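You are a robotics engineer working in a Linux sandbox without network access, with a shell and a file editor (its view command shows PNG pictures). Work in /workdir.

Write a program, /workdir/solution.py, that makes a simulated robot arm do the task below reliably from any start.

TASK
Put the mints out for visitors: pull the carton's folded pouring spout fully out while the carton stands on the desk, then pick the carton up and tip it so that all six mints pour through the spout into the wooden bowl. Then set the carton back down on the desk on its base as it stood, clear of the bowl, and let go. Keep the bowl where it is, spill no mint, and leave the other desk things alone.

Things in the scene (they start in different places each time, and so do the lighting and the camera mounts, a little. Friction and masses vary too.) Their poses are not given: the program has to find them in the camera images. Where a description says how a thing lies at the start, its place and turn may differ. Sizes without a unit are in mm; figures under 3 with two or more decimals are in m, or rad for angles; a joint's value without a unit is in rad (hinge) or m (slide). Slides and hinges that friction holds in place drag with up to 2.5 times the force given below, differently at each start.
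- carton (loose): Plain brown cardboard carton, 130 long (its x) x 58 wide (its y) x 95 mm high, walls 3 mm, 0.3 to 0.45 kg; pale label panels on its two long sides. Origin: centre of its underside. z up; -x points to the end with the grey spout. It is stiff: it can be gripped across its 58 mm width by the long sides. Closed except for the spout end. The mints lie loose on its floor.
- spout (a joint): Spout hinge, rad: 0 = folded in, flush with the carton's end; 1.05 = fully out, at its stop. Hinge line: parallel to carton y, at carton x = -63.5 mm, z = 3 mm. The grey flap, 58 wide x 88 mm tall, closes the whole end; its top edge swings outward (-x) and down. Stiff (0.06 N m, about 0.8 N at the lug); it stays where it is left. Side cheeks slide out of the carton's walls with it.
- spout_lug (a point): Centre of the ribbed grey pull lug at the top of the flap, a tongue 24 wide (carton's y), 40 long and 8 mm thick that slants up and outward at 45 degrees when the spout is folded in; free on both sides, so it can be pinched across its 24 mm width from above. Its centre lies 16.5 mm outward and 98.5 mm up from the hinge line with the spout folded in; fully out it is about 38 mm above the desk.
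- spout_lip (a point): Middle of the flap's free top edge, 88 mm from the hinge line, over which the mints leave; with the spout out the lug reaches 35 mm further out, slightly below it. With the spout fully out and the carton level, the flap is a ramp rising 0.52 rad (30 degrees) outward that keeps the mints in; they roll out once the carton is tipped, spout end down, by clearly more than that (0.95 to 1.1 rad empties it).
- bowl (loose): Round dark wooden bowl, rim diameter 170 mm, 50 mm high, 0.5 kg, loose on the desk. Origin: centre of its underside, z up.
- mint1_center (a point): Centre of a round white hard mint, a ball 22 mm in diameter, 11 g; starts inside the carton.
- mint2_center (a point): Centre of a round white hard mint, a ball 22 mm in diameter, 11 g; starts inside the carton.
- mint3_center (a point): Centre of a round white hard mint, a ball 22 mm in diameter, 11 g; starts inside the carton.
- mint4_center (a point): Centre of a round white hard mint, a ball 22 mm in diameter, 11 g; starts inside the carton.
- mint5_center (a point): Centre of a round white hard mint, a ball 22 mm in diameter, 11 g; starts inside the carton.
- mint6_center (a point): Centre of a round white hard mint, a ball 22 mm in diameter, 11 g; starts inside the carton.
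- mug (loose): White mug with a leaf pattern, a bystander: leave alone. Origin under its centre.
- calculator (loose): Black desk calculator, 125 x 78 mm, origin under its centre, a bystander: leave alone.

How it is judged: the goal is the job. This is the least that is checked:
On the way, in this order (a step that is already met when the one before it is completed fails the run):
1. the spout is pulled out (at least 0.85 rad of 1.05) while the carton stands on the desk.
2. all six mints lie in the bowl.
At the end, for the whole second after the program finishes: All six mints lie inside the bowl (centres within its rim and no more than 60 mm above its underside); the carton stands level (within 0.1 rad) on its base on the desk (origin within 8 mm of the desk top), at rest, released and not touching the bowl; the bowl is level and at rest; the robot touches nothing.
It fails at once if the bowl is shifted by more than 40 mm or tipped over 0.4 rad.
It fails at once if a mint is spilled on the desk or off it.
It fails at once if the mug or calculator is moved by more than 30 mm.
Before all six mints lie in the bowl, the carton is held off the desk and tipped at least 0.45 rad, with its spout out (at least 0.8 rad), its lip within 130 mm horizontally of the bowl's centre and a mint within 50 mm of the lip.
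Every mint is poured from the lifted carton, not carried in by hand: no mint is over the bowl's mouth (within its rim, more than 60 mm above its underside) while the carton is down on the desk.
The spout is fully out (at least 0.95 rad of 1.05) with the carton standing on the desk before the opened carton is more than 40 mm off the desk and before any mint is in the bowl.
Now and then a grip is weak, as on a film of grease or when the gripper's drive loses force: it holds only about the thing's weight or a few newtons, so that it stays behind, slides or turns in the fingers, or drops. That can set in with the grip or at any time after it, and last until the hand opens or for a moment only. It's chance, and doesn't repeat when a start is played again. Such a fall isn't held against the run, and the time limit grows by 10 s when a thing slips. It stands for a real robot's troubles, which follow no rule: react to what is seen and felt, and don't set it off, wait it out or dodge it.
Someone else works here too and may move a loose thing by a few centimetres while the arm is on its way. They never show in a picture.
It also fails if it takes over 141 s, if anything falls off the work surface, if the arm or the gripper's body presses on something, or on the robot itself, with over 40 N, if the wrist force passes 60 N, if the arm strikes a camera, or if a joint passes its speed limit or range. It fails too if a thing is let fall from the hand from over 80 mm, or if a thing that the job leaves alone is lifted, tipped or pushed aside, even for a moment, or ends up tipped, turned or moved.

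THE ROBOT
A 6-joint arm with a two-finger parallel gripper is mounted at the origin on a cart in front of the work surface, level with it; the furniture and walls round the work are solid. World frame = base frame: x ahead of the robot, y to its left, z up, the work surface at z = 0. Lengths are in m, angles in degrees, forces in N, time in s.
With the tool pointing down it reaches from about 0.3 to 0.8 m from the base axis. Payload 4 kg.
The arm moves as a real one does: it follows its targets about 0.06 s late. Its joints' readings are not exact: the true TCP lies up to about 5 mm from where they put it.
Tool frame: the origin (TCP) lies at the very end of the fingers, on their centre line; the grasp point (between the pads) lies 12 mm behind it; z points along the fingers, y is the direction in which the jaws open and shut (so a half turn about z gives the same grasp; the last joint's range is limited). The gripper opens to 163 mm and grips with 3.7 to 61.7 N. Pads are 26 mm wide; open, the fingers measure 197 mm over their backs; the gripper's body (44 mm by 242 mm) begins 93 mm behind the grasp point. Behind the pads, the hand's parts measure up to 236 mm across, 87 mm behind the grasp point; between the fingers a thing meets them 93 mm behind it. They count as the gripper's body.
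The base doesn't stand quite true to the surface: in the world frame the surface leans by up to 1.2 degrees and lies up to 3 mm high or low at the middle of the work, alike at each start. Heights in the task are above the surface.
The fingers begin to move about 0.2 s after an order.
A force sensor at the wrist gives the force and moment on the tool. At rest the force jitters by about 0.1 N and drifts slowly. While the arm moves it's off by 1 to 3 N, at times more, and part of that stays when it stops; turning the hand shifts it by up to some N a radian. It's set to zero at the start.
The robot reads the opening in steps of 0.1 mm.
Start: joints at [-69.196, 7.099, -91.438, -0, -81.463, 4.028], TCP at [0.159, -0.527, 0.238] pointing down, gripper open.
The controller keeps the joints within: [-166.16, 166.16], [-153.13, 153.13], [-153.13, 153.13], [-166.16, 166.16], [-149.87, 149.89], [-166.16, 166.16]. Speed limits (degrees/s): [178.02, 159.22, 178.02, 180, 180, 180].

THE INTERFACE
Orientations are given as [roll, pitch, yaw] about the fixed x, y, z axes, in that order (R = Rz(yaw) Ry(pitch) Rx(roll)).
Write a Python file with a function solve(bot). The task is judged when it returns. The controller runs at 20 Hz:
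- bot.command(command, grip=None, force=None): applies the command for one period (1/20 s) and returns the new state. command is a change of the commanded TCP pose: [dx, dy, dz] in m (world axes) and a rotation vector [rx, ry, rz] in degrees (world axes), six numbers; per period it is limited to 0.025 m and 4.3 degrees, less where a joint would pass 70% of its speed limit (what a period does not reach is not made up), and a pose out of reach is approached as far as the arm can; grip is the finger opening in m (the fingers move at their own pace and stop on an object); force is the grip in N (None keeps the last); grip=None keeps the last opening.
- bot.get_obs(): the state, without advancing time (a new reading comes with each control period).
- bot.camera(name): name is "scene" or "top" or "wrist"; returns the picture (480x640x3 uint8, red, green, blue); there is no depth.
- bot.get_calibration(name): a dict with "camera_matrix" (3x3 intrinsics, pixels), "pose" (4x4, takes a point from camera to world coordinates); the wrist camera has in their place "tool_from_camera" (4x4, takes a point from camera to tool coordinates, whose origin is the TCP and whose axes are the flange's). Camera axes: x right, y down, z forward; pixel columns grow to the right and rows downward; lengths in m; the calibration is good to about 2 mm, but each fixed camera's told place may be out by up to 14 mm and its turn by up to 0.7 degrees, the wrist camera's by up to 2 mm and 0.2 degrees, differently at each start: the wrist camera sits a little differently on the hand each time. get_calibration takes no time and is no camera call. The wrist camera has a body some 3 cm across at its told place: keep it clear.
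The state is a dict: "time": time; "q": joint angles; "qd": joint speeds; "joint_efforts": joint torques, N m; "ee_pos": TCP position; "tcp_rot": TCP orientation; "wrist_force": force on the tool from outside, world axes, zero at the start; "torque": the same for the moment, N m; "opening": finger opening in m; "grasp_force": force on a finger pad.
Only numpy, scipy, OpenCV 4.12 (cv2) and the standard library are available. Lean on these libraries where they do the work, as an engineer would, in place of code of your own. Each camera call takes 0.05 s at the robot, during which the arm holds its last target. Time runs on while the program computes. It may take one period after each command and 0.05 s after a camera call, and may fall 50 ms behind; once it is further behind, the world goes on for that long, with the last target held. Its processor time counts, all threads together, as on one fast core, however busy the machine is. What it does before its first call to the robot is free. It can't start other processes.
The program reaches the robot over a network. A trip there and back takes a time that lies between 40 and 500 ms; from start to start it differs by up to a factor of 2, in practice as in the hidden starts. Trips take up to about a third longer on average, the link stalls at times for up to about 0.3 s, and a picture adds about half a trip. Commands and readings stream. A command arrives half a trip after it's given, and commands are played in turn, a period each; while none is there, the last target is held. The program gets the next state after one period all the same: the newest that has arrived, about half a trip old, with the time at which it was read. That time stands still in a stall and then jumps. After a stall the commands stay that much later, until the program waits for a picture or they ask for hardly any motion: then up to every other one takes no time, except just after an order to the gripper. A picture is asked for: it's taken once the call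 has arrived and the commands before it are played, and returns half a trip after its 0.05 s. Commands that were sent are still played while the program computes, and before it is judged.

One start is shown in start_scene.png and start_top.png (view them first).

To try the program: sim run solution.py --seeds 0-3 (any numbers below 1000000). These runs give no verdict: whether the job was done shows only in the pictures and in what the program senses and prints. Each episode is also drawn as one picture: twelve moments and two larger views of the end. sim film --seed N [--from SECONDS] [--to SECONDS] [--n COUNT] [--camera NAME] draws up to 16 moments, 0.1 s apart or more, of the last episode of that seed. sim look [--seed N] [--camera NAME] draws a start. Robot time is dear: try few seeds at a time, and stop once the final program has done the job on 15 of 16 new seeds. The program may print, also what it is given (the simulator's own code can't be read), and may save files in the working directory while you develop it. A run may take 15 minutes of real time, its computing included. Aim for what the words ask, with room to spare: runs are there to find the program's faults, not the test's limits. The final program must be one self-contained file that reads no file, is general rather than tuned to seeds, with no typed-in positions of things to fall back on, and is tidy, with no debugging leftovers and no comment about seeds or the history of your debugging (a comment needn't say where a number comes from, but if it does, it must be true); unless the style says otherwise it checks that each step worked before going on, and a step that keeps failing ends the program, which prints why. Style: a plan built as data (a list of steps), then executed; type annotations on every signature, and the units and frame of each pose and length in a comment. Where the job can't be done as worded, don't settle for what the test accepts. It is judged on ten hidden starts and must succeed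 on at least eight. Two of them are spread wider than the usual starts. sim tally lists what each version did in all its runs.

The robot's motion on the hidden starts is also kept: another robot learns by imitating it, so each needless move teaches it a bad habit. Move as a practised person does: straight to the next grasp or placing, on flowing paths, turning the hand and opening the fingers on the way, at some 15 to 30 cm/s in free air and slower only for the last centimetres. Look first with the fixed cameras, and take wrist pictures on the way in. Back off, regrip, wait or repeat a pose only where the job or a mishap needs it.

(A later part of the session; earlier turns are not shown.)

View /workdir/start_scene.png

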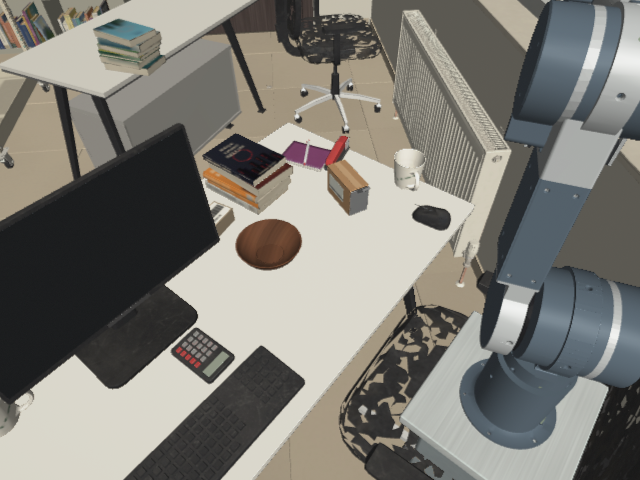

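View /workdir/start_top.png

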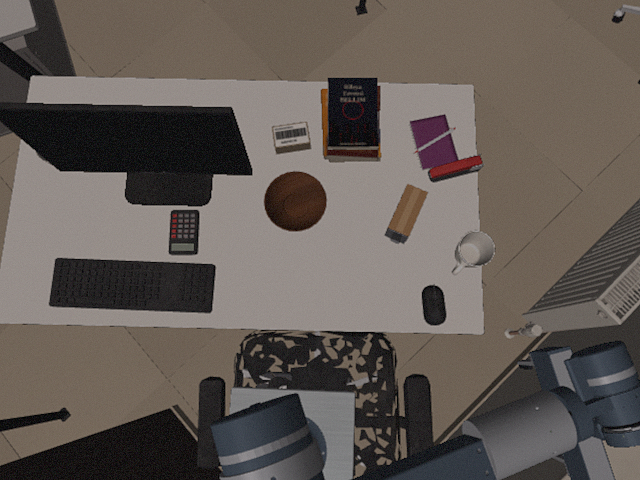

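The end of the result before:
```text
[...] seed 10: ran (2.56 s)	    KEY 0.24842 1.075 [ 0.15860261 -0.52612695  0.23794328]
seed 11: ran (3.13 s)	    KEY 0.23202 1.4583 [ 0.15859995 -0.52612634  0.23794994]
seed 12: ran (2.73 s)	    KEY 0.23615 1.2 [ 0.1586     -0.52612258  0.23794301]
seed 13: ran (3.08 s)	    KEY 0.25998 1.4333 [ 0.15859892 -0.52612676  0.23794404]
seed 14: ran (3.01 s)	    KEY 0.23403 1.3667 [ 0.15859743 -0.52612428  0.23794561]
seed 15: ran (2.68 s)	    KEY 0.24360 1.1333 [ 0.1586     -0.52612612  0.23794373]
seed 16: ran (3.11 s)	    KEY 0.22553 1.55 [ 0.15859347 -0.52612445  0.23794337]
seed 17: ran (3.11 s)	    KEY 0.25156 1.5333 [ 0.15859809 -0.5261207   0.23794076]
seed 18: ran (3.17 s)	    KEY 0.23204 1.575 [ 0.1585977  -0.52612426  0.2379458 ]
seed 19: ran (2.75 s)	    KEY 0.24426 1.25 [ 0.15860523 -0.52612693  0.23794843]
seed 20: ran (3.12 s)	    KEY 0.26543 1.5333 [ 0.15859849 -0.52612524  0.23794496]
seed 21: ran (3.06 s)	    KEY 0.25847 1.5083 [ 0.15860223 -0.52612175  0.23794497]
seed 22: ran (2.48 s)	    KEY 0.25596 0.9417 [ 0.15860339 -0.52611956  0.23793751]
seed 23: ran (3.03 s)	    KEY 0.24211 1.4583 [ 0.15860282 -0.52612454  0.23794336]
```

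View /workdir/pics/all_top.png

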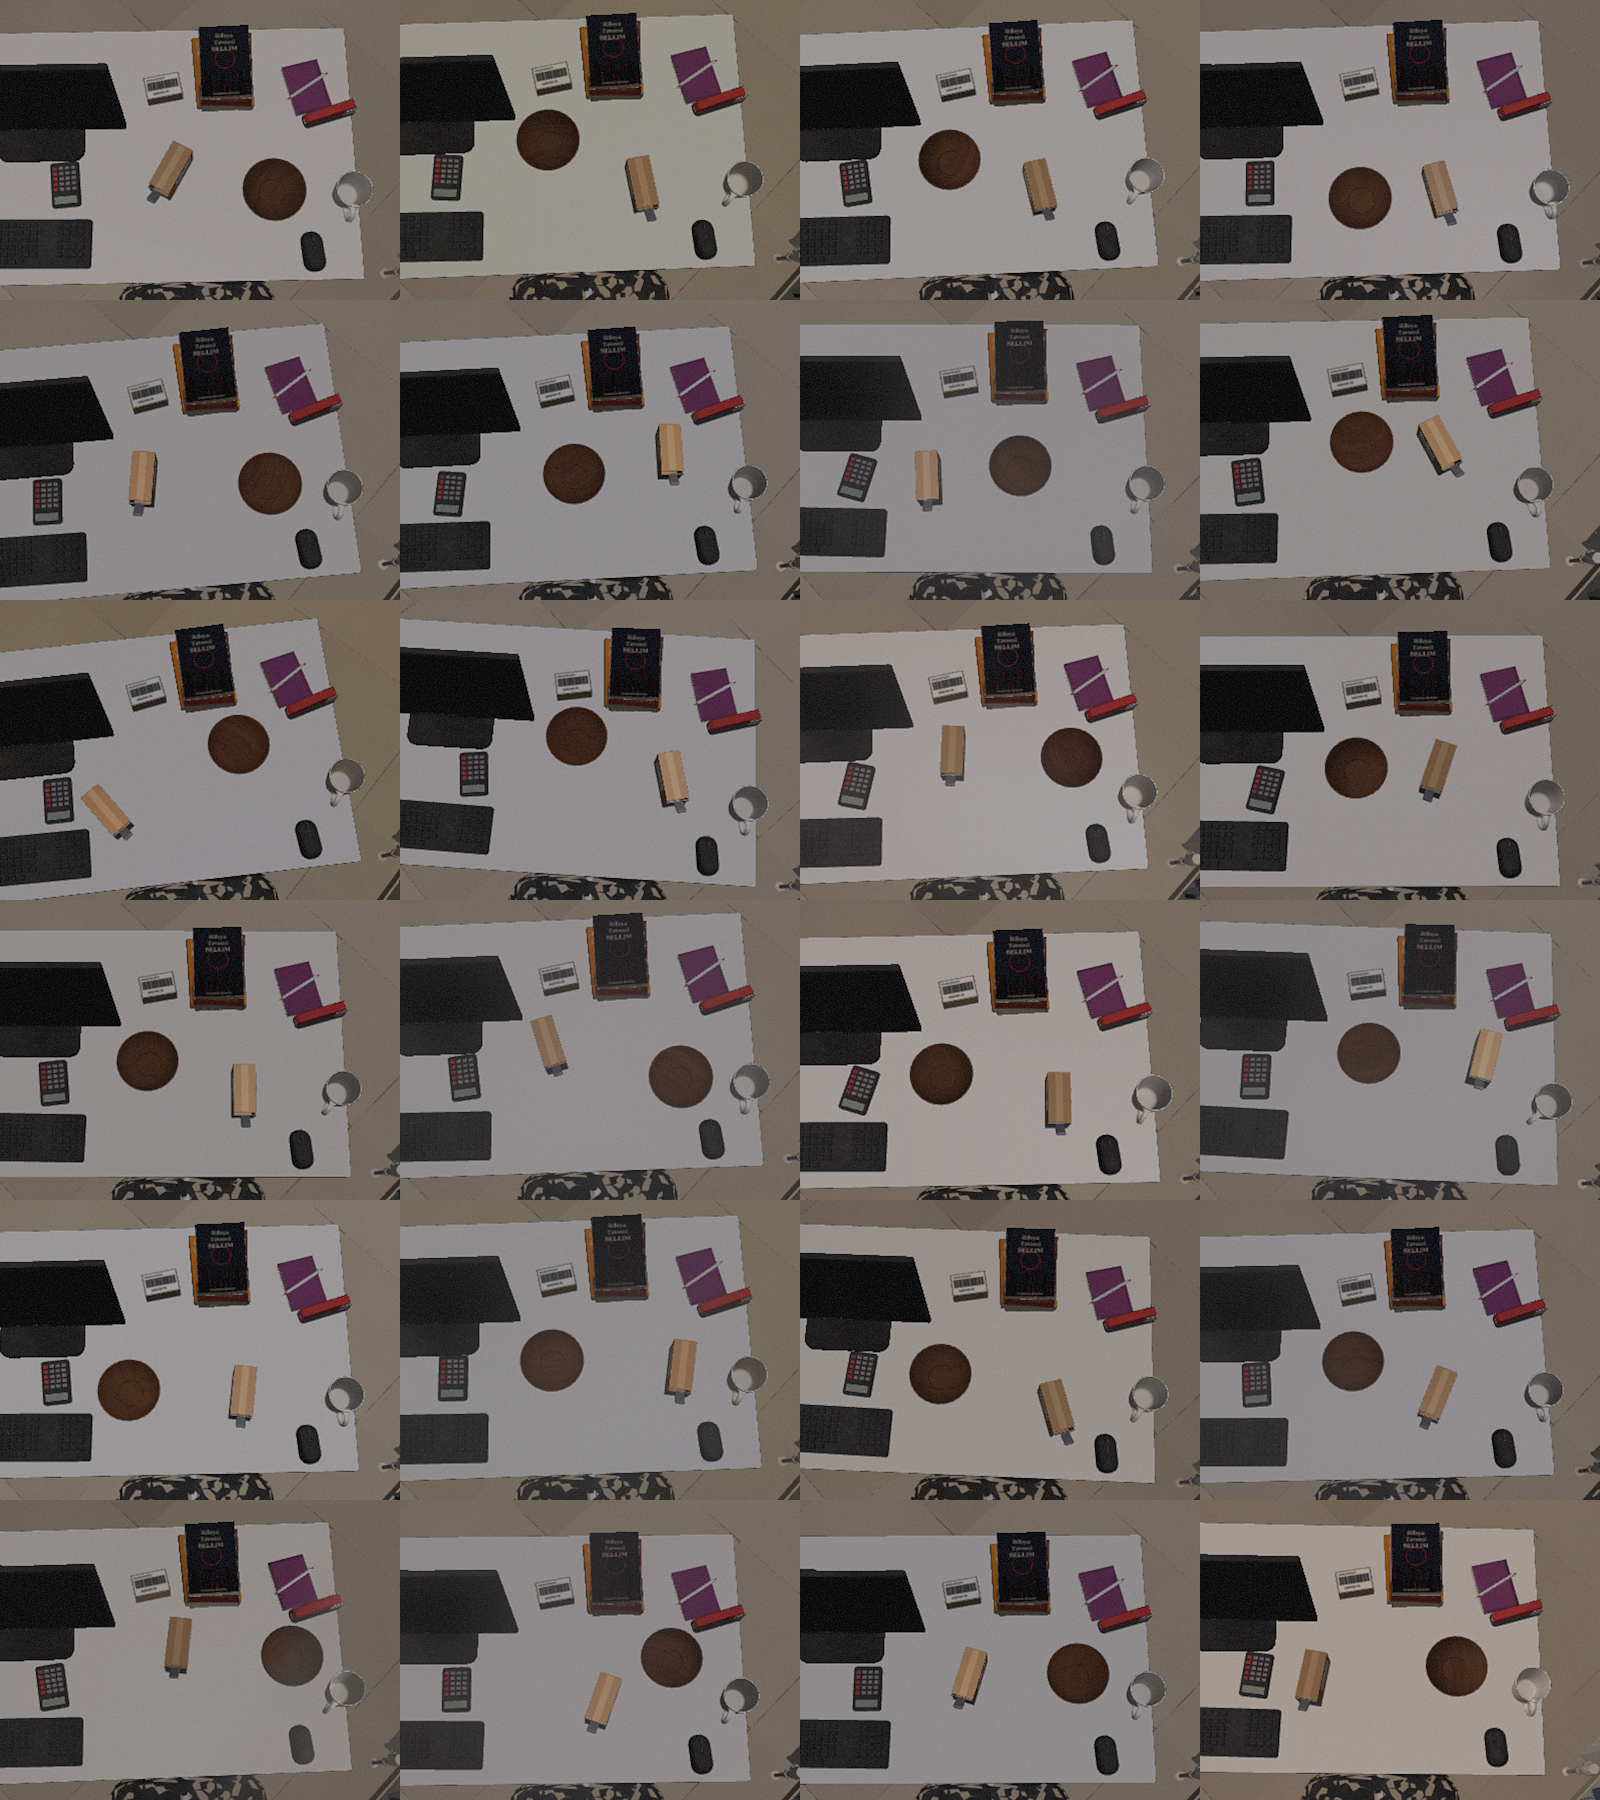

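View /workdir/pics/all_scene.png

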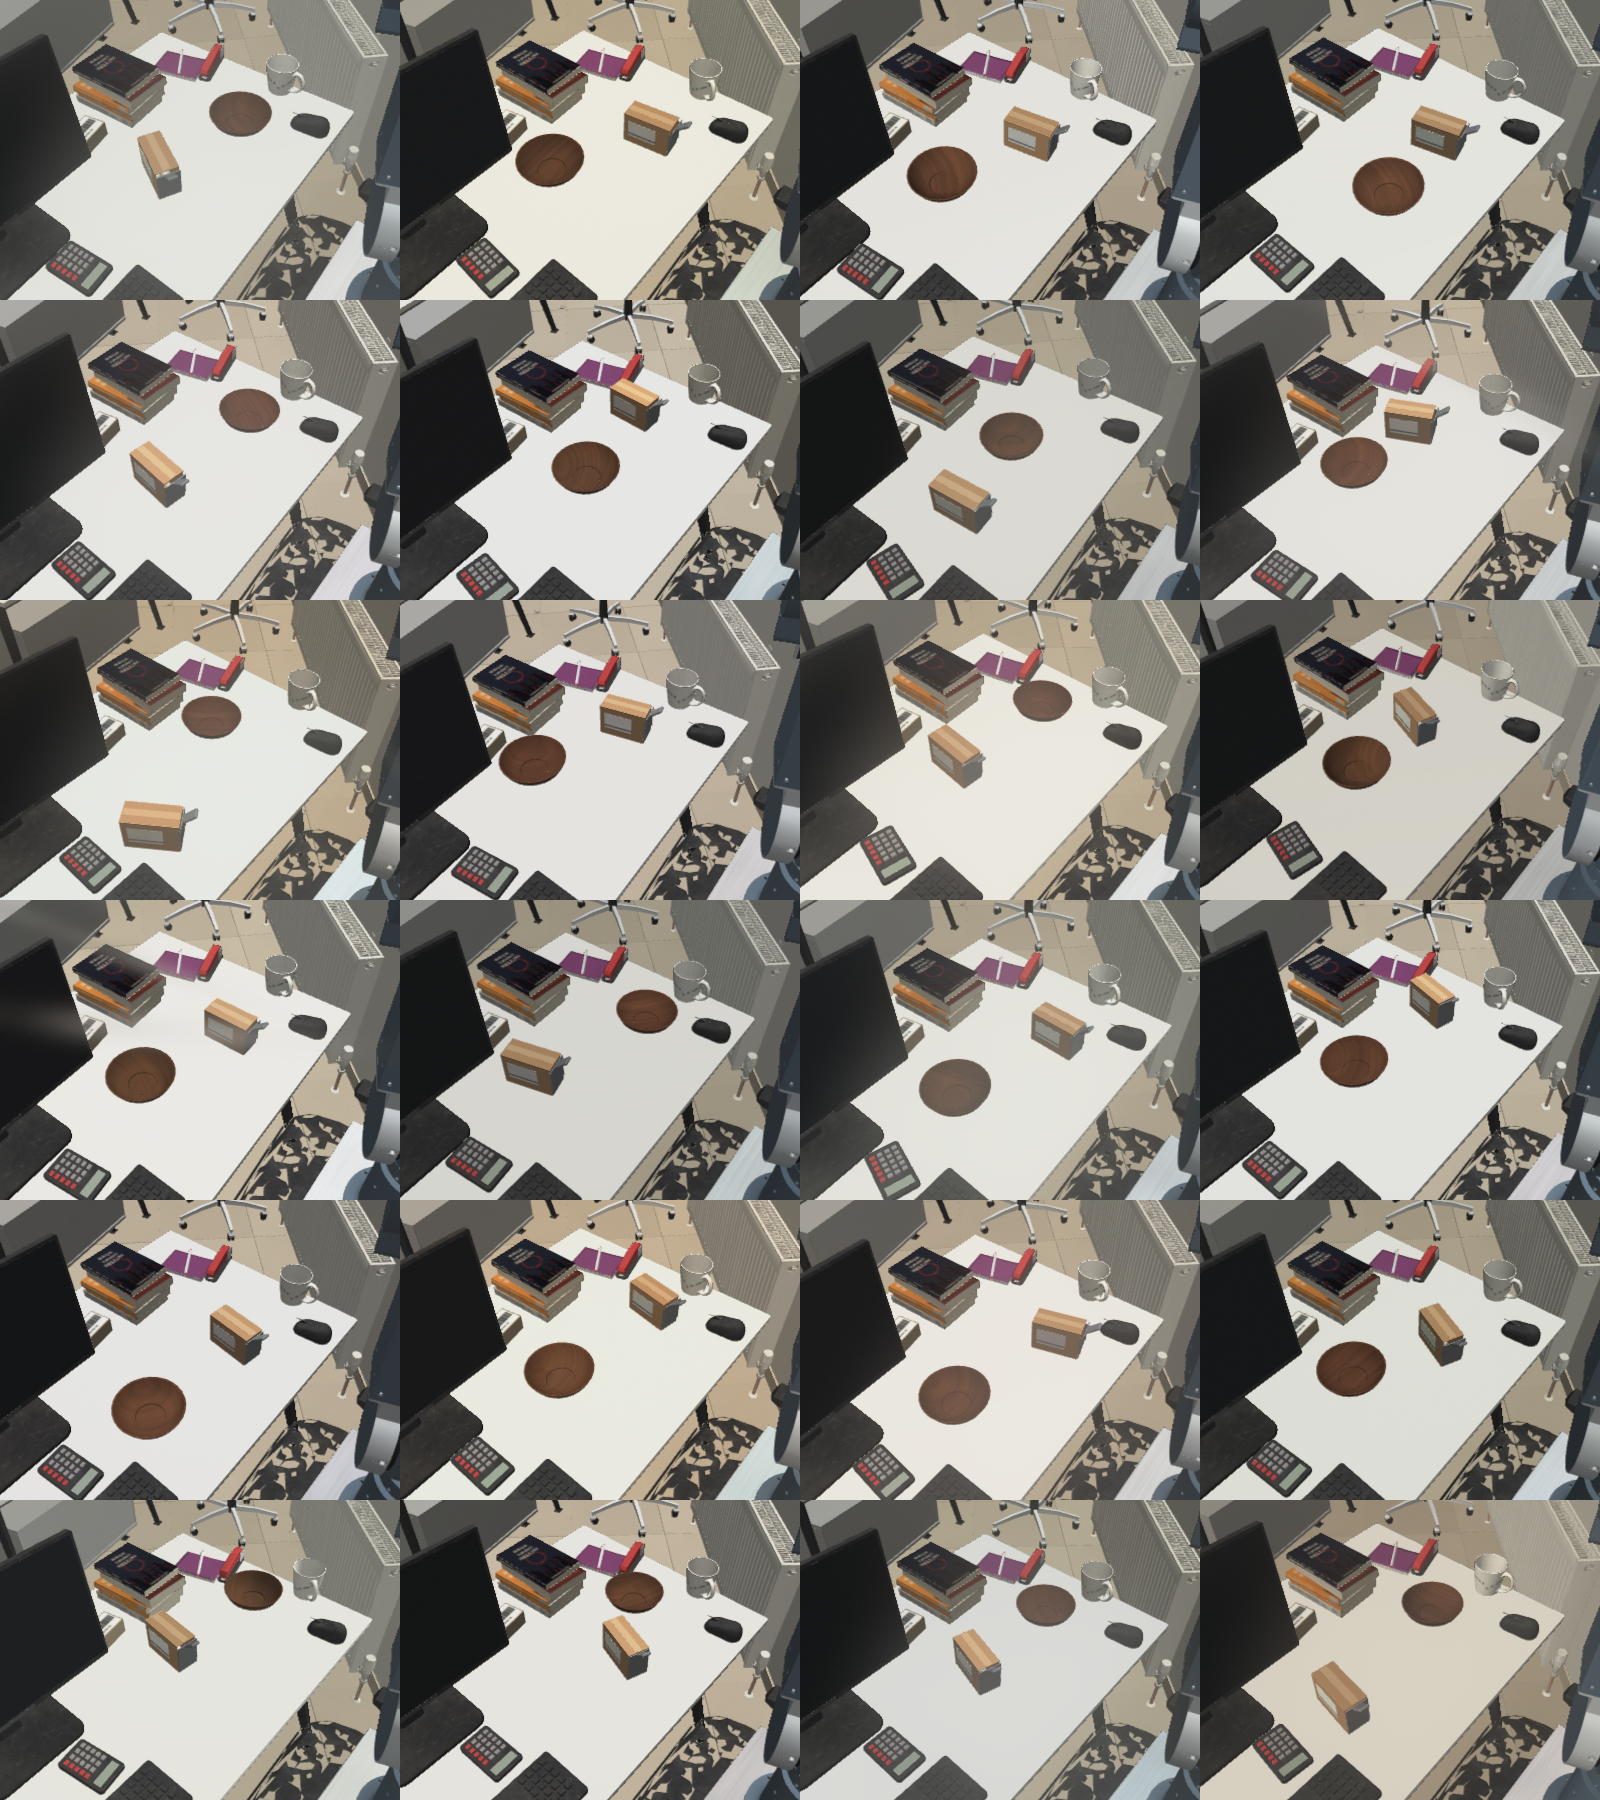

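```bash
cd /workdir; cat > t1.py <<'E'
import pickle,cv2,numpy as np
np.set_printoptions(precision=3,suppress=True,linewidth=200)
D=[pickle.load(open(f'data/s{s}.pkl','rb')) for s in range(24)]
def rect(im,c,z,res=.002):
    K=c['camera_matrix'];T=np.linalg.inv(c['pose'])
    A=np.array([[0,-res,1.0],[-res,0,.5],[0,0,z],[0,0,1]])
    return cv2.warpPerspective(im,K@T[:3]@A,(int(1.1/res),int(.75/res)),flags=cv2.WARP_INVERSE_MAP|cv2.INTER_LINEAR)
out=[]
for i,d in enumerate(D):
    r=rect(d['top'],d['c_top'],.095)
    f=cv2.GaussianBlur(r.astype(np.float32),(0,0),1)
    desk=np.median(f[150:300,150:450].reshape(-1,3),axis=0)
    g=f/desk
    warm=(g[...,0]-g[...,2])/(g[...,0]+g[...,2]+.1)
    m=cv2.morphologyEx((warm>.08).astype(np.uint8),cv2.MORPH_OPEN,np.ones((5,5)))
    n,l,st,ce=cv2.connectedComponentsWithStats(m)
    s=''
    for k in range(1,n):
        if 1200<st[k,4]<7000 and 100<ce[k,1]<300 and 100<ce[k,0]<480: s+=f' | {st[k,4]} {np.array([1-ce[k,1]*.002,.5-ce[k,0]*.002])} {np.median(g[l==k],axis=0)}'
    print(i,desk.round(),s)
    if i in(8,13,20): out.append(np.hstack([r[...,::-1],cv2.cvtColor(np.clip(warm*600,0,255).astype(np.uint8),8),rect(d['top'],d['c_top'],0)[...,::-1]]))
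cv2.imwrite('pics/t.png',np.vstack(out))
d=D[3]
cv2.imwrite('pics/t2.png',cv2.resize(np.vstack([d['top'][:360],d['scene'][:400]])[...,::-1],None,fx=2,fy=2,interpolation=cv2.INTER_CUBIC))
# camera error spread
for n in('top','scene'):
  R=[cv2.cvtColor(rect(d[n],d['c_'+n],0.01),7) for d in D]
  t=R[3][60:150,400:500]
  o=np.array([cv2.minMaxLoc(cv2.matchTemplate(r,t,cv2.TM_CCOEFF_NORMED))[3] for r in R])*2.
  print(n,(o-o.mean(0)).T.round())
E
python3 t1.py
```

View /workdir/pics/t.png

View /workdir/pics/t2.png

```text
0 [155. 149. 146.]  | 2114 [0.591 0.012] [0.813 0.65  0.495] | 5087 [ 0.535 -0.25 ] [0.355 0.24  0.171]
1 [153. 150. 142.]  | 1744 [ 0.797 -0.078] [0.489 0.366 0.193] | 4993 [0.623 0.063] [0.341 0.221 0.159] | 2069 [ 0.507 -0.173] [0.823 0.634 0.476]
2 [156. 151. 150.]  | 5152 [0.608 0.059] [0.378 0.244 0.169] | 2055 [ 0.532 -0.174] [0.792 0.618 0.447]
3 [155. 149. 149.]  | 2065 [ 0.517 -0.182] [0.862 0.707 0.559] | 5105 [0.494 0.023] [0.387 0.256 0.186]
4 [143. 139. 140.]  | 1755 [ 0.794 -0.092] [0.505 0.394 0.213] | 2064 [0.572 0.064] [0.99  0.78  0.573] | 4978 [ 0.531 -0.254] [0.418 0.269 0.191]
5 [144. 141. 143.]  | 1984 [ 0.799 -0.102] [0.467 0.372 0.225] | 2178 [ 0.623 -0.266] [1.058 0.817 0.579] | 4995 [ 0.567 -0.012] [0.389 0.257 0.176]
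6 [143. 140. 141.]  | 4986 [ 0.571 -0.134] [0.464 0.379 0.339] | 1944 [0.538 0.105] [0.987 0.828 0.671]
7 [147. 142. 141.]  | 5101 [0.632 0.   ] [0.417 0.27  0.186] | 2206 [ 0.628 -0.199] [1.009 0.808 0.599]
8 [145. 142. 144.]  | 5151 [ 0.637 -0.204] [0.401 0.249 0.168] | 1956 [0.497 0.155] [0.993 0.766 0.554]
9 [146. 142. 144.]  | 5101 [0.671 0.018] [0.384 0.241 0.17 ] | 2150 [ 0.58  -0.239] [1.042 0.845 0.646]
10 [162. 156. 154.]  | 1974 [0.623 0.03 ] [0.792 0.638 0.503] | 4981 [ 0.595 -0.28 ] [0.366 0.256 0.209]
11 [148. 143. 142.]  | 1725 [ 0.791 -0.094] [0.483 0.364 0.193] | 5015 [0.577 0.043] [0.371 0.246 0.171] | 1928 [ 0.586 -0.167] [0.76  0.6   0.443]
12 [145. 140. 140.]  | 5042 [0.596 0.064] [0.377 0.255 0.178] | 2049 [ 0.523 -0.187] [1.007 0.832 0.653]
13 [145. 141. 142.]  | 1919 [0.65  0.074] [0.894 0.738 0.586] | 5128 [ 0.549 -0.264] [0.468 0.356 0.309]
14 [163. 156. 152.]  | 5030 [0.573 0.091] [0.346 0.234 0.16 ] | 1987 [ 0.513 -0.207] [0.783 0.617 0.463]
15 [144. 140. 142.]  | 1966 [ 0.626 -0.276] [1.075 0.88  0.688] | 4981 [0.613 0.023] [0.46  0.363 0.325]
16 [154. 151. 152.]  | 1763 [ 0.799 -0.108] [0.501 0.366 0.199] | 5087 [0.502 0.105] [0.417 0.269 0.186] | 1992 [ 0.499 -0.19 ] [0.958 0.765 0.573]
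17 [144. 141. 143.]  | 1780 [ 0.792 -0.087] [0.543 0.434 0.309] | 4959 [0.571 0.057] [0.48  0.369 0.316] | 2091 [ 0.549 -0.271] [0.947 0.736 0.552]
18 [152. 145. 141.]  | 4960 [0.554 0.101] [0.368 0.243 0.175] | 2066 [ 0.485 -0.201] [0.8   0.639 0.483]
19 [144. 141. 143.]  | 4958 [0.609 0.059] [0.431 0.325 0.285] | 1955 [ 0.525 -0.161] [0.908 0.732 0.558]
20 [147. 141. 139.]  | 1990 [ 0.642 -0.046] [0.762 0.605 0.453] | 3109 [ 0.617 -0.321] [0.463 0.365 0.322]
21 [144. 139. 139.]  | 5142 [ 0.639 -0.266] [0.422 0.312 0.259] | 1941 [ 0.528 -0.085] [0.981 0.801 0.629]
22 [143. 139. 141.]  | 5134 [ 0.579 -0.281] [0.397 0.257 0.175] | 2074 [0.575 0.002] [0.997 0.786 0.575]
23 [164. 153. 146.]  | 5065 [ 0.577 -0.251] [0.382 0.253 0.185] | 2036 [0.544 0.123] [0.755 0.594 0.439]
top [[  6. -18.   0.  14.  -4.   4.   4.   0.  12.   0.  -4.   0.  -8.  -6. -16.  -6.  16.  -8. -12. -18.  16.  -6.  10.  16.]
 [ -5.  13. -13.  -3.  17.   5.  -1.  -3.  -1. -13.   5.  17.   3. -21.  -1.  -1.   9.  17.   1. -11.  -1. -17.   5.   5.]]
scene [[  4. -10. -24.   2.   4.   8.  -0.  -6.  26.  -8.   2.   4.  12.  12. -16.  -4. -24.  -4.  -2. -12.  30.  16. -10.   4.]
 [ 14.  -4.  14. -12.   0. -16. -26.  18. -22.   6.  -4.   2.  -6.  -2.  -2.  18.  12. -20.   6.   6. -10. -10.  20.   6.]]
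```

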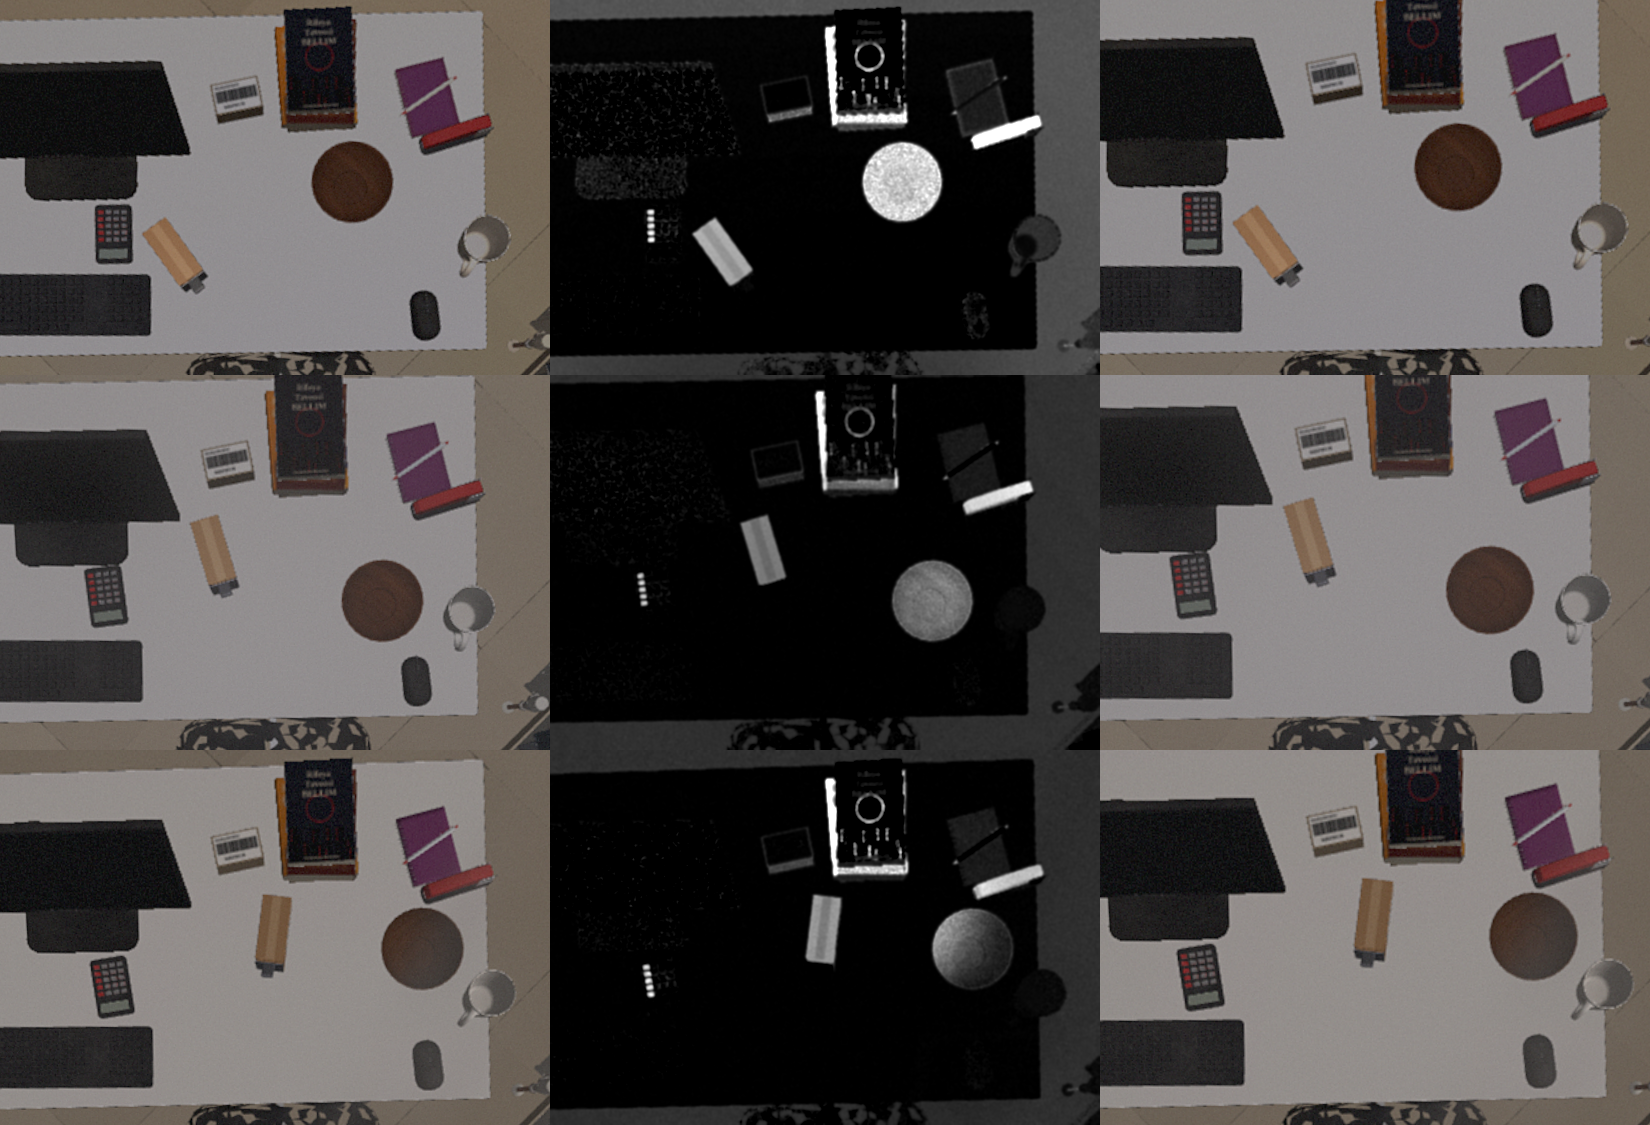

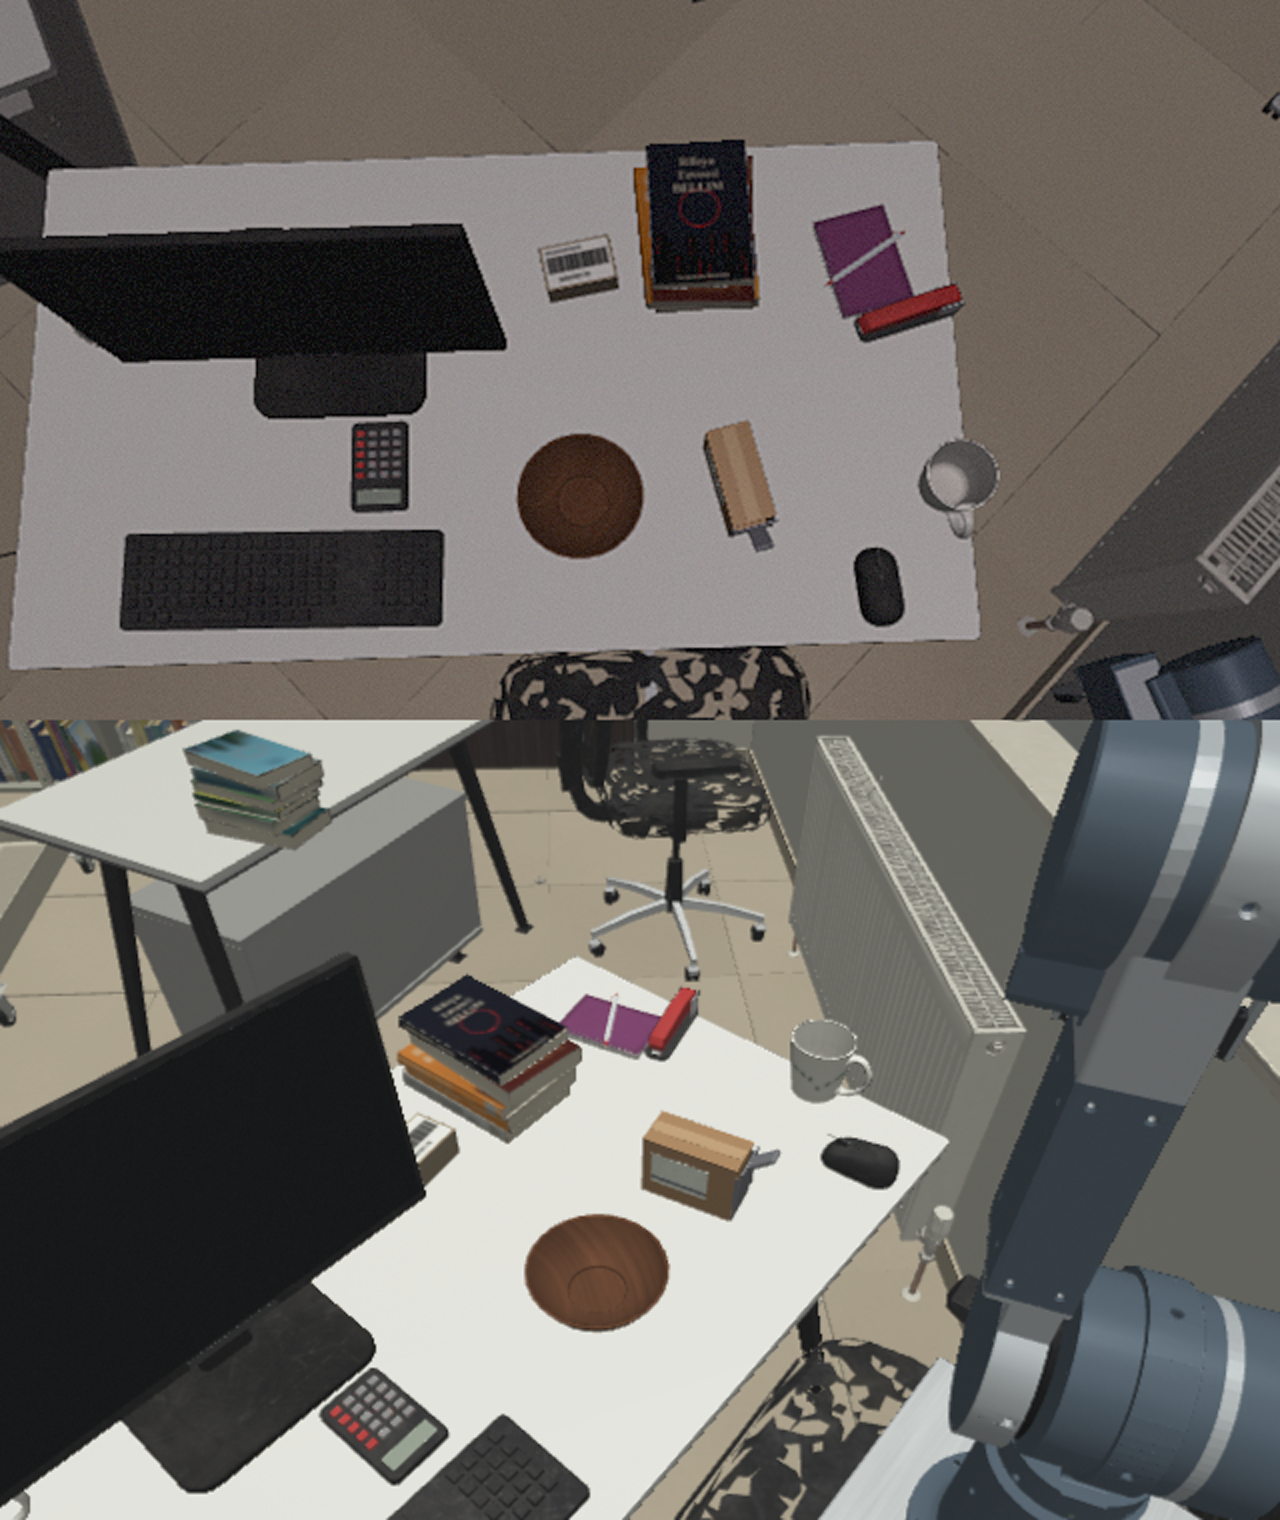

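```bash
cd /workdir; cat > ex.py <<'E'
import numpy as np, pickle
from scipy.spatial.transform import Rotation as Ro, Slerp
def R(yaw,lean): return Ro.from_euler('ZY',[yaw,lean],degrees=True)*Ro.from_euler('x',180,degrees=True)
def solve(bot):
    o=bot.get_obs(); P=[o['ee_pos'].copy(),Ro.from_euler('xyz',o['tcp_rot'],degrees=True)]
    log=[];pics=[]
    def go(p,r,T,grip=None,pic=True):
        n=int(T*20);p0,r0=P;p=np.array(p);rv=(r*r0.inv()).as_rotvec(degrees=True);s0=0
        for i in range(1,n+1):
            u=i/n;s=u*u*(3-2*u)
            log.append((bot.command(np.r_[(p-p0)*(s-s0),rv*(s-s0)],grip=grip),p0+(p-p0)*s));s0=s
        P[:]=p,r
        if pic:
            im=bot.camera('wrist');o=bot.get_obs();pics.append((im,o));print(round(o['time'],2),(o['ee_pos']-p).round(4),o['q'].round(1),o['wrist_force'].round(2),o['opening'])
    go([.47,-.19,.25],R(13,0),2.5,.06)
    go([.46,-.195,.19],R(13,15),1.2)
    go([.48,-.19,.19],R(13,30),1.2)
    go([.50,-.05,.22],R(-30,0),2)
    go([.50,0.0,.2],R(-40,-40),2)
    go([.55,-0.1,.25],R(40,-20),2.5,pic=False)
    pickle.dump((log,pics,bot.get_calibration('wrist')),open('data/ex.pkl','wb'))
E
sim run ex.py --seeds 3; python3 - <<'E'
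import pickle,cv2,numpy as np
log,pics,c=pickle.load(open('data/ex.pkl','rb'))
cv2.imwrite('pics/t.png',np.vstack([np.hstack([p[0] for p in pics[i:i+2]]) for i in (0,2)])[...,::-1])
d=pickle.load(open('data/s3.pkl','rb'))
P=[d[c]['camera_matrix']@np.linalg.inv(d[c]['pose'])[:3] for c in('c_top','c_scene')]
for n,a,b in [('mon top',(461,227),(356,957)),('mon bot',(506,347),(425,1195)),('book',(754,280),(570,1035)),('book',(652,283),(500,1078)),('mug',(962,474),(823,1040)),('desk',(980,638),(948,1140)),('stap',(960,292),(690,990)),('mouse',(880,585),(862,1155))]:
    X=cv2.triangulatePoints(*P,np.array(a)/2.,(np.array(b)-[0,720])/2.);print(n,(X[:3]/X[3]).T.round(3))
E
```

View /workdir/pics/t.png

```text
seed 3: ran (17.32 s)
  peaks (forces smoothed over 0.04 s; joint_speed as a share of its limit): {'wrist_N': 2.01, 'joint_speed': 0.62}
  printed:
    3.1 [ 0.     -0.0005  0.0005] [-17.7   0.  -97.4   0.  -82.5 -30.7] [-0.85 -0.45 -0.2 ] 0.060016
    5.09 [ 0.0004 -0.0005  0.0013] [-14.   12.6 -92.7  -6.7 -88.  -26. ] [-0.84 -0.17 -0.26] 0.060016
    7.28 [ 0.0004 -0.0004  0.0007] [ -10.    28.1  -77.8  -11.5 -101.8  -22.6] [-0.74 -0.46 -0.03] 0.060016
    10.07 [0.     0.0001 0.0014] [-1.300e+00 -1.000e-01 -1.009e+02  0.000e+00 -7.910e+01  2.870e+01] [-0.31  0.35 -0.34] 0.060016
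    12.9 [-0.      0.0005  0.0005] [  26.8  -19.5 -134.   -45.   -56.6   89.4] [-0.11  0.3  -0.69] 0.060016
seed 3 drawn, picture: /workdir/pics/film_26_3.png
1 run
mon top [[0.718 0.126 0.406]]
mon bot [[0.694 0.122 0.098]]
book [[ 0.779 -0.207  0.106]]
book [[ 0.774 -0.071  0.113]]
mug [[ 0.524 -0.472  0.077]]
desk [[ 0.316 -0.512 -0.019]]
stap [[ 0.793 -0.503  0.028]]
mouse [[ 0.385 -0.375  0.006]]
```

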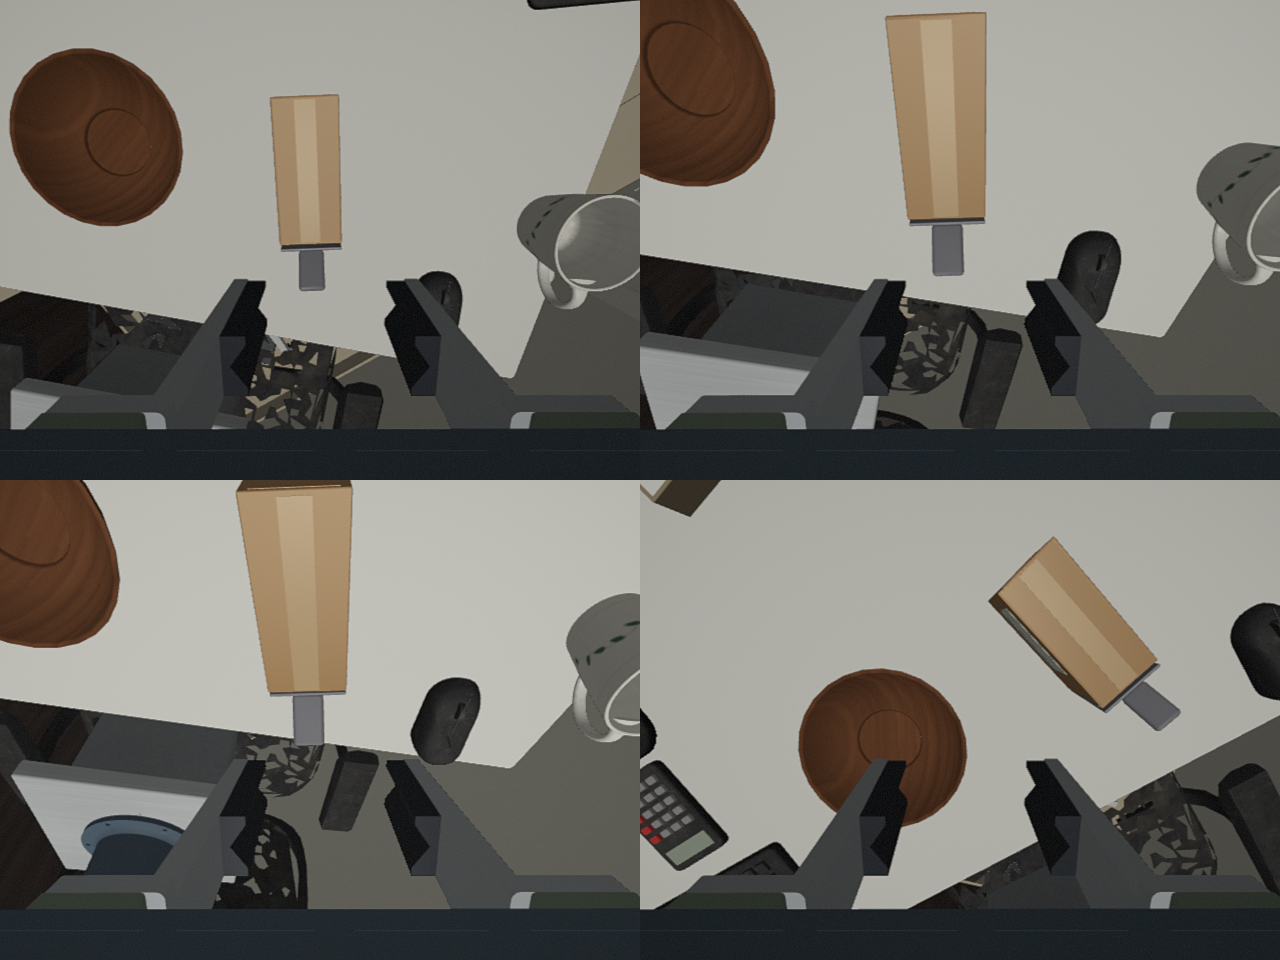

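```bash
cd /workdir; cat > kin.py <<'E'
import pickle,numpy as np
from scipy.spatial.transform import Rotation as Ro
from scipy.optimize import least_squares
np.set_printoptions(precision=4,suppress=True,linewidth=200)
def fk(q,p,all=False):
    h,a,l1,e,l2,w,t=p
    R=Ro.from_euler('z',q[0],degrees=True);x=R.apply([a,w,h]);pts=[x]
    R=R*Ro.from_euler('y',q[1],degrees=True);x=x+R.apply([0,0,l1]);pts.append(x)
    R=R*Ro.from_euler('y',-q[2],degrees=True);x=x+R.apply([e,0,l2]);pts.append(x)
    R=R*Ro.from_euler('ZYZ',[q[3],-q[4],q[5]+180],degrees=True);x=x+R.apply([0,0,t])
    return (x,R,pts) if all else (x,R)
if __name__=='__main__':
    log,pics,c=pickle.load(open('data/ex.pkl','rb'))
    L=[l[0] for l in log[::4]]
    r=least_squares(lambda p:np.concatenate([fk(o['q'],p)[0]-o['ee_pos'] for o in L]),[.2,0,.5,0,.5,0,.3])
    print(r.x,abs(r.fun).max(),max((fk(o['q'],r.x)[1].inv()*Ro.from_euler('xyz',o['tcp_rot'],degrees=True)).magnitude() for o in L))
    for o,p in log[:80:2]: print(o['time'],o['ee_pos']-p,o['opening'],o['wrist_force'],o['torque'])
E
python3 kin.py
```

View /workdir/pics/film_26_3.png

```text
[ 0.2731  0.1397  0.3385 -0.0038  0.3676 -0.039   0.3223] 0.010810768770408763 8.806536911555946e-16
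0.0 [-0.0004 -0.0004 -0.    ] 0.163308 [0. 0. 0.] [-0.0041  0.0006  0.0031]
0.0 [-0.0032 -0.0035 -0.0001] 0.163308 [0. 0. 0.] [-0.0041  0.0006  0.0031]
0.0333 [-0.0087 -0.0094 -0.0003] 0.163308 [ 0.2128 -0.0385 -0.0396] [-0.0006 -0.0033 -0.0012]
0.1333 [-0.0166 -0.0179 -0.0007] 0.163308 [-0.0707 -0.0392 -0.0472] [0.0047 0.0029 0.0055]
0.2083 [-0.0266 -0.0287 -0.0011] 0.163308 [-0.1302  0.0288  0.1407] [ 0.004   0.0003 -0.0093]
0.3083 [-0.0386 -0.0416 -0.0014] 0.163308 [-0.0157  0.1988 -0.2598] [ 0.0014  0.0008 -0.0015]
0.425 [-0.0508 -0.0554 -0.0008] 0.163308 [-0.3777 -0.1143 -0.8671] [-0.0407  0.0385 -0.0049]
0.525 [-0.0609 -0.0662 -0.0011] 0.154008 [-0.5143 -1.1465  0.314 ] [-0.0303  0.0271  0.0041]
0.625 [-0.0696 -0.0749 -0.0018] 0.135532 [0.1957 1.0025 1.3077] [ 0.0458 -0.0525  0.0117]
0.7333 [-0.0811 -0.0874 -0.0016] 0.114452 [-1.2583 -0.1068 -0.1725] [-0.0554  0.0718 -0.0077]
0.8333 [-0.0892 -0.0971 -0.0026] 0.094736 [-0.3943  2.0614 -2.1382] [-0.0387  0.0318 -0.002 ]
0.9333 [-0.095  -0.1026 -0.0034] 0.07502 [-0.7253 -0.4628 -0.0519] [-0.0057  0.0211 -0.0042]
1.0333 [-0.0994 -0.1075 -0.0032] 0.062124000000000006 [-1.0821  1.2352 -1.9602] [-0.0071  0.014  -0.0006]
1.1417 [-0.1011 -0.1099 -0.0029] 0.060264000000000005 [-0.3755  0.0799 -1.4664] [-0.0031  0.016   0.0015]
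1.2083 [-0.1084 -0.1182 -0.0032] 0.060016 [-0.1744 -0.2543 -1.213 ] [-0.0077  0.0201 -0.0054]
1.2917 [-0.1162 -0.1268 -0.0031] 0.060016 [-0.6162 -0.1361 -0.3595] [ 0.0022  0.0314 -0.0116]
1.4083 [-0.1178 -0.1295 -0.0035] 0.060016 [ 0.4008 -1.2269 -1.2018] [-0.047   0.0436 -0.005 ]
1.5083 [-0.1158 -0.1267 -0.0039] 0.060016 [-1.4208 -1.019  -2.3222] [0.0006 0.0112 0.    ]
1.6167 [-0.1105 -0.1208 -0.0033] 0.060016 [-0.9329  0.0874  1.7174] [ 0.003   0.0167 -0.0013]
1.7167 [-0.1053 -0.1153 -0.0028] 0.060016 [ 1.6202 -0.5831  2.1273] [0.0024 0.0132 0.0044]
1.75 [-0.111  -0.1215 -0.0031] 0.060016 [ 0.6106 -1.266   1.2205] [0.0089 0.0101 0.0005]
1.85 [-0.1026 -0.1123 -0.0029] 0.060016 [-0.8639 -2.454   0.4699] [-0.0019  0.0005 -0.0031]
1.9917 [-0.0868 -0.0924 -0.0032] 0.060016 [-0.6975  1.3338 -0.1608] [ 0.0213  0.0222 -0.011 ]
2.1333 [-0.0687 -0.0728 -0.0023] 0.060016 [-1.2871 -0.7914  1.049 ] [ 0.008   0.0112 -0.004 ]
2.2333 [-0.0561 -0.0593 -0.0018] 0.060016 [ 0.2695 -0.9385  0.6004] [0.0202 0.0082 0.002 ]
3.125 [ 0.0001 -0.0005  0.0008] 0.060016 [-1.0405 -0.1386 -0.3065] [-0.0108  0.0203 -0.0031]
3.225 [ 0.0005 -0.0001  0.0031] 0.060016 [-0.649  -0.3269 -0.0644] [-0.0092  0.0187 -0.0106]
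3.375 [0.0012 0.0003 0.0072] 0.060016 [-0.6886 -0.4165 -0.1284] [-0.0004  0.0182  0.0048]
3.4667 [0.0021 0.0008 0.0128] 0.060016 [-0.947  -0.2088 -0.402 ] [ 0.0007  0.0173 -0.0016]
3.5667 [0.0032 0.0013 0.0195] 0.060016 [-0.9183 -0.2985 -0.1354] [ 0.0013  0.021  -0.0001]
3.6583 [0.0045 0.0019 0.0271] 0.060016 [-0.9217 -0.3     0.0026] [-0.0017  0.019  -0.0006]
3.7583 [0.0056 0.0027 0.0335] 0.060016 [-0.856   0.2473  0.1864] [0.0145 0.0204 0.0018]
3.8167 [0.0063 0.0026 0.039 ] 0.060016 [0.281  0.125  0.5614] [-0.0136  0.0213 -0.0021]
3.9167 [0.0065 0.0026 0.0403] 0.060016 [-0.0469  0.6919  0.8977] [ 0.0042 -0.004   0.0022]
4.0667 [0.0062 0.0028 0.0374] 0.060016 [-0.5969 -0.8196  0.1167] [ 0.0018 -0.0181 -0.0044]
4.1583 [0.0058 0.0025 0.0364] 0.060016 [ 0.1431 -0.0328 -0.2599] [ 0.0237 -0.0513  0.0046]
4.25 [0.0054 0.0022 0.0317] 0.060016 [-0.3932 -0.7284 -0.1215] [ 0.0302 -0.0899 -0.0016]
5.1417 [ 0.0003 -0.0006  0.0013] 0.060016 [-0.9187 -0.1254 -0.2219] [ 0.0493 -0.1859  0.0039]
5.2333 [-0.0005 -0.0007  0.0013] 0.060016 [-0.8445 -0.0214 -0.3476] [ 0.0481 -0.1912  0.0008]
5.3333 [-0.0019 -0.0011  0.0013] 0.060016 [-0.6925  0.0555 -0.2659] [ 0.0453 -0.1822 -0.0004]
```

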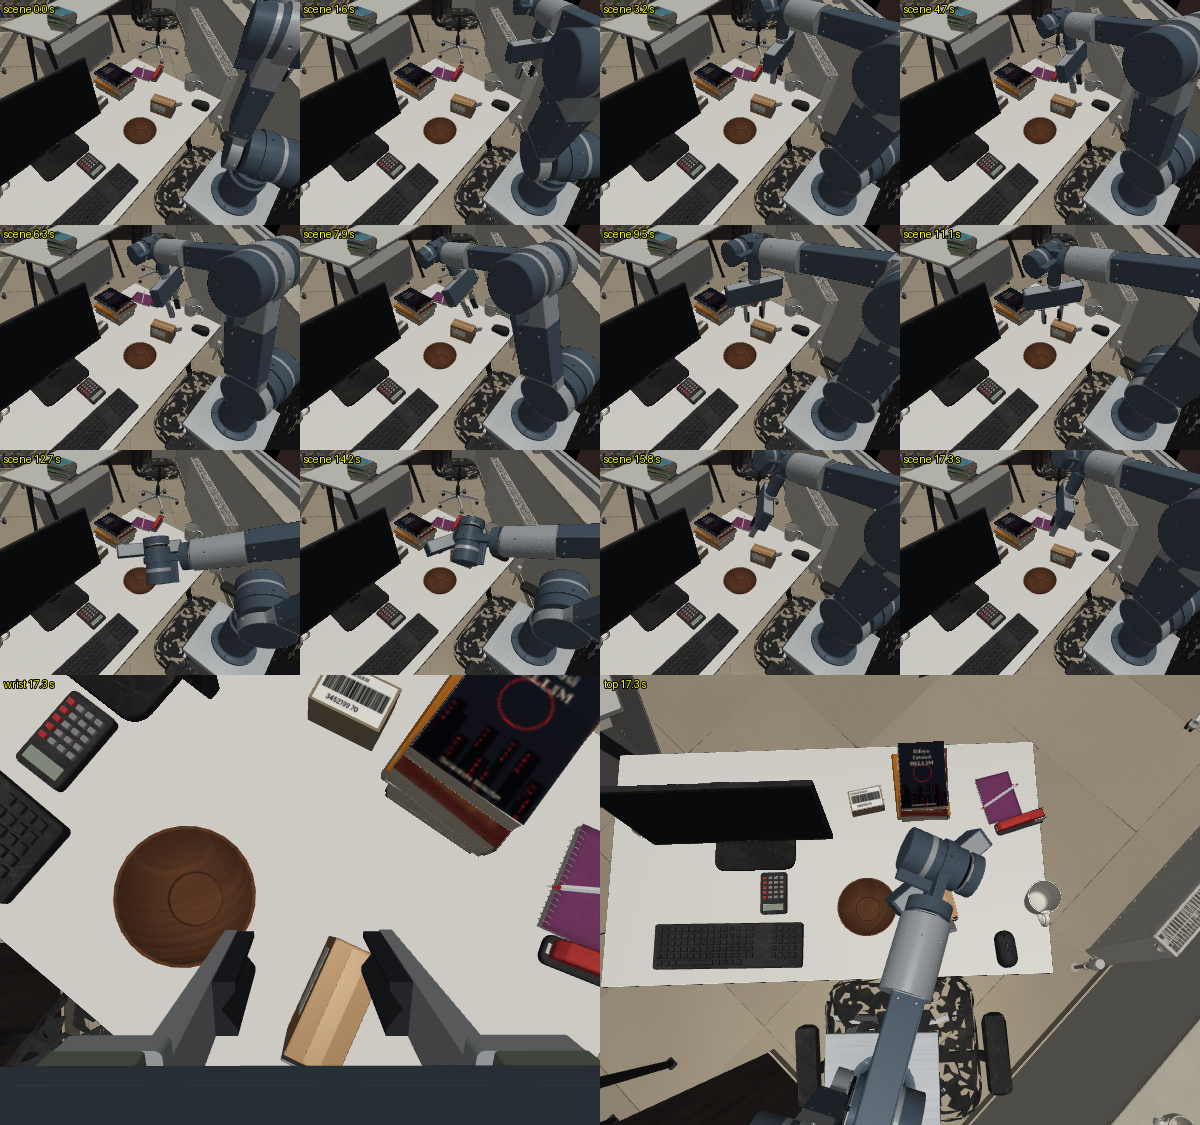

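```bash
cd /workdir; sed -i 's/h,a,l1,e,l2,w,t=p/h,a,l1,e,l2,w,t,w2=p/; s/    R=R\*Ro.from_euler(.ZYZ./    x=x+(R*Ro.from_euler("z",q[3],degrees=True)).apply([0,w2,0]);pts.append(x)\n&/; s/0,.3\])/0,.3,0])/; /for o,p in log/d' kin.py; python3 kin.py
```

```text
[ 0.2974  0.      0.362  -0.      0.5095  0.0154  0.3425 -0.054 ] 1.4836387673966556e-10 8.806536911555946e-16
```

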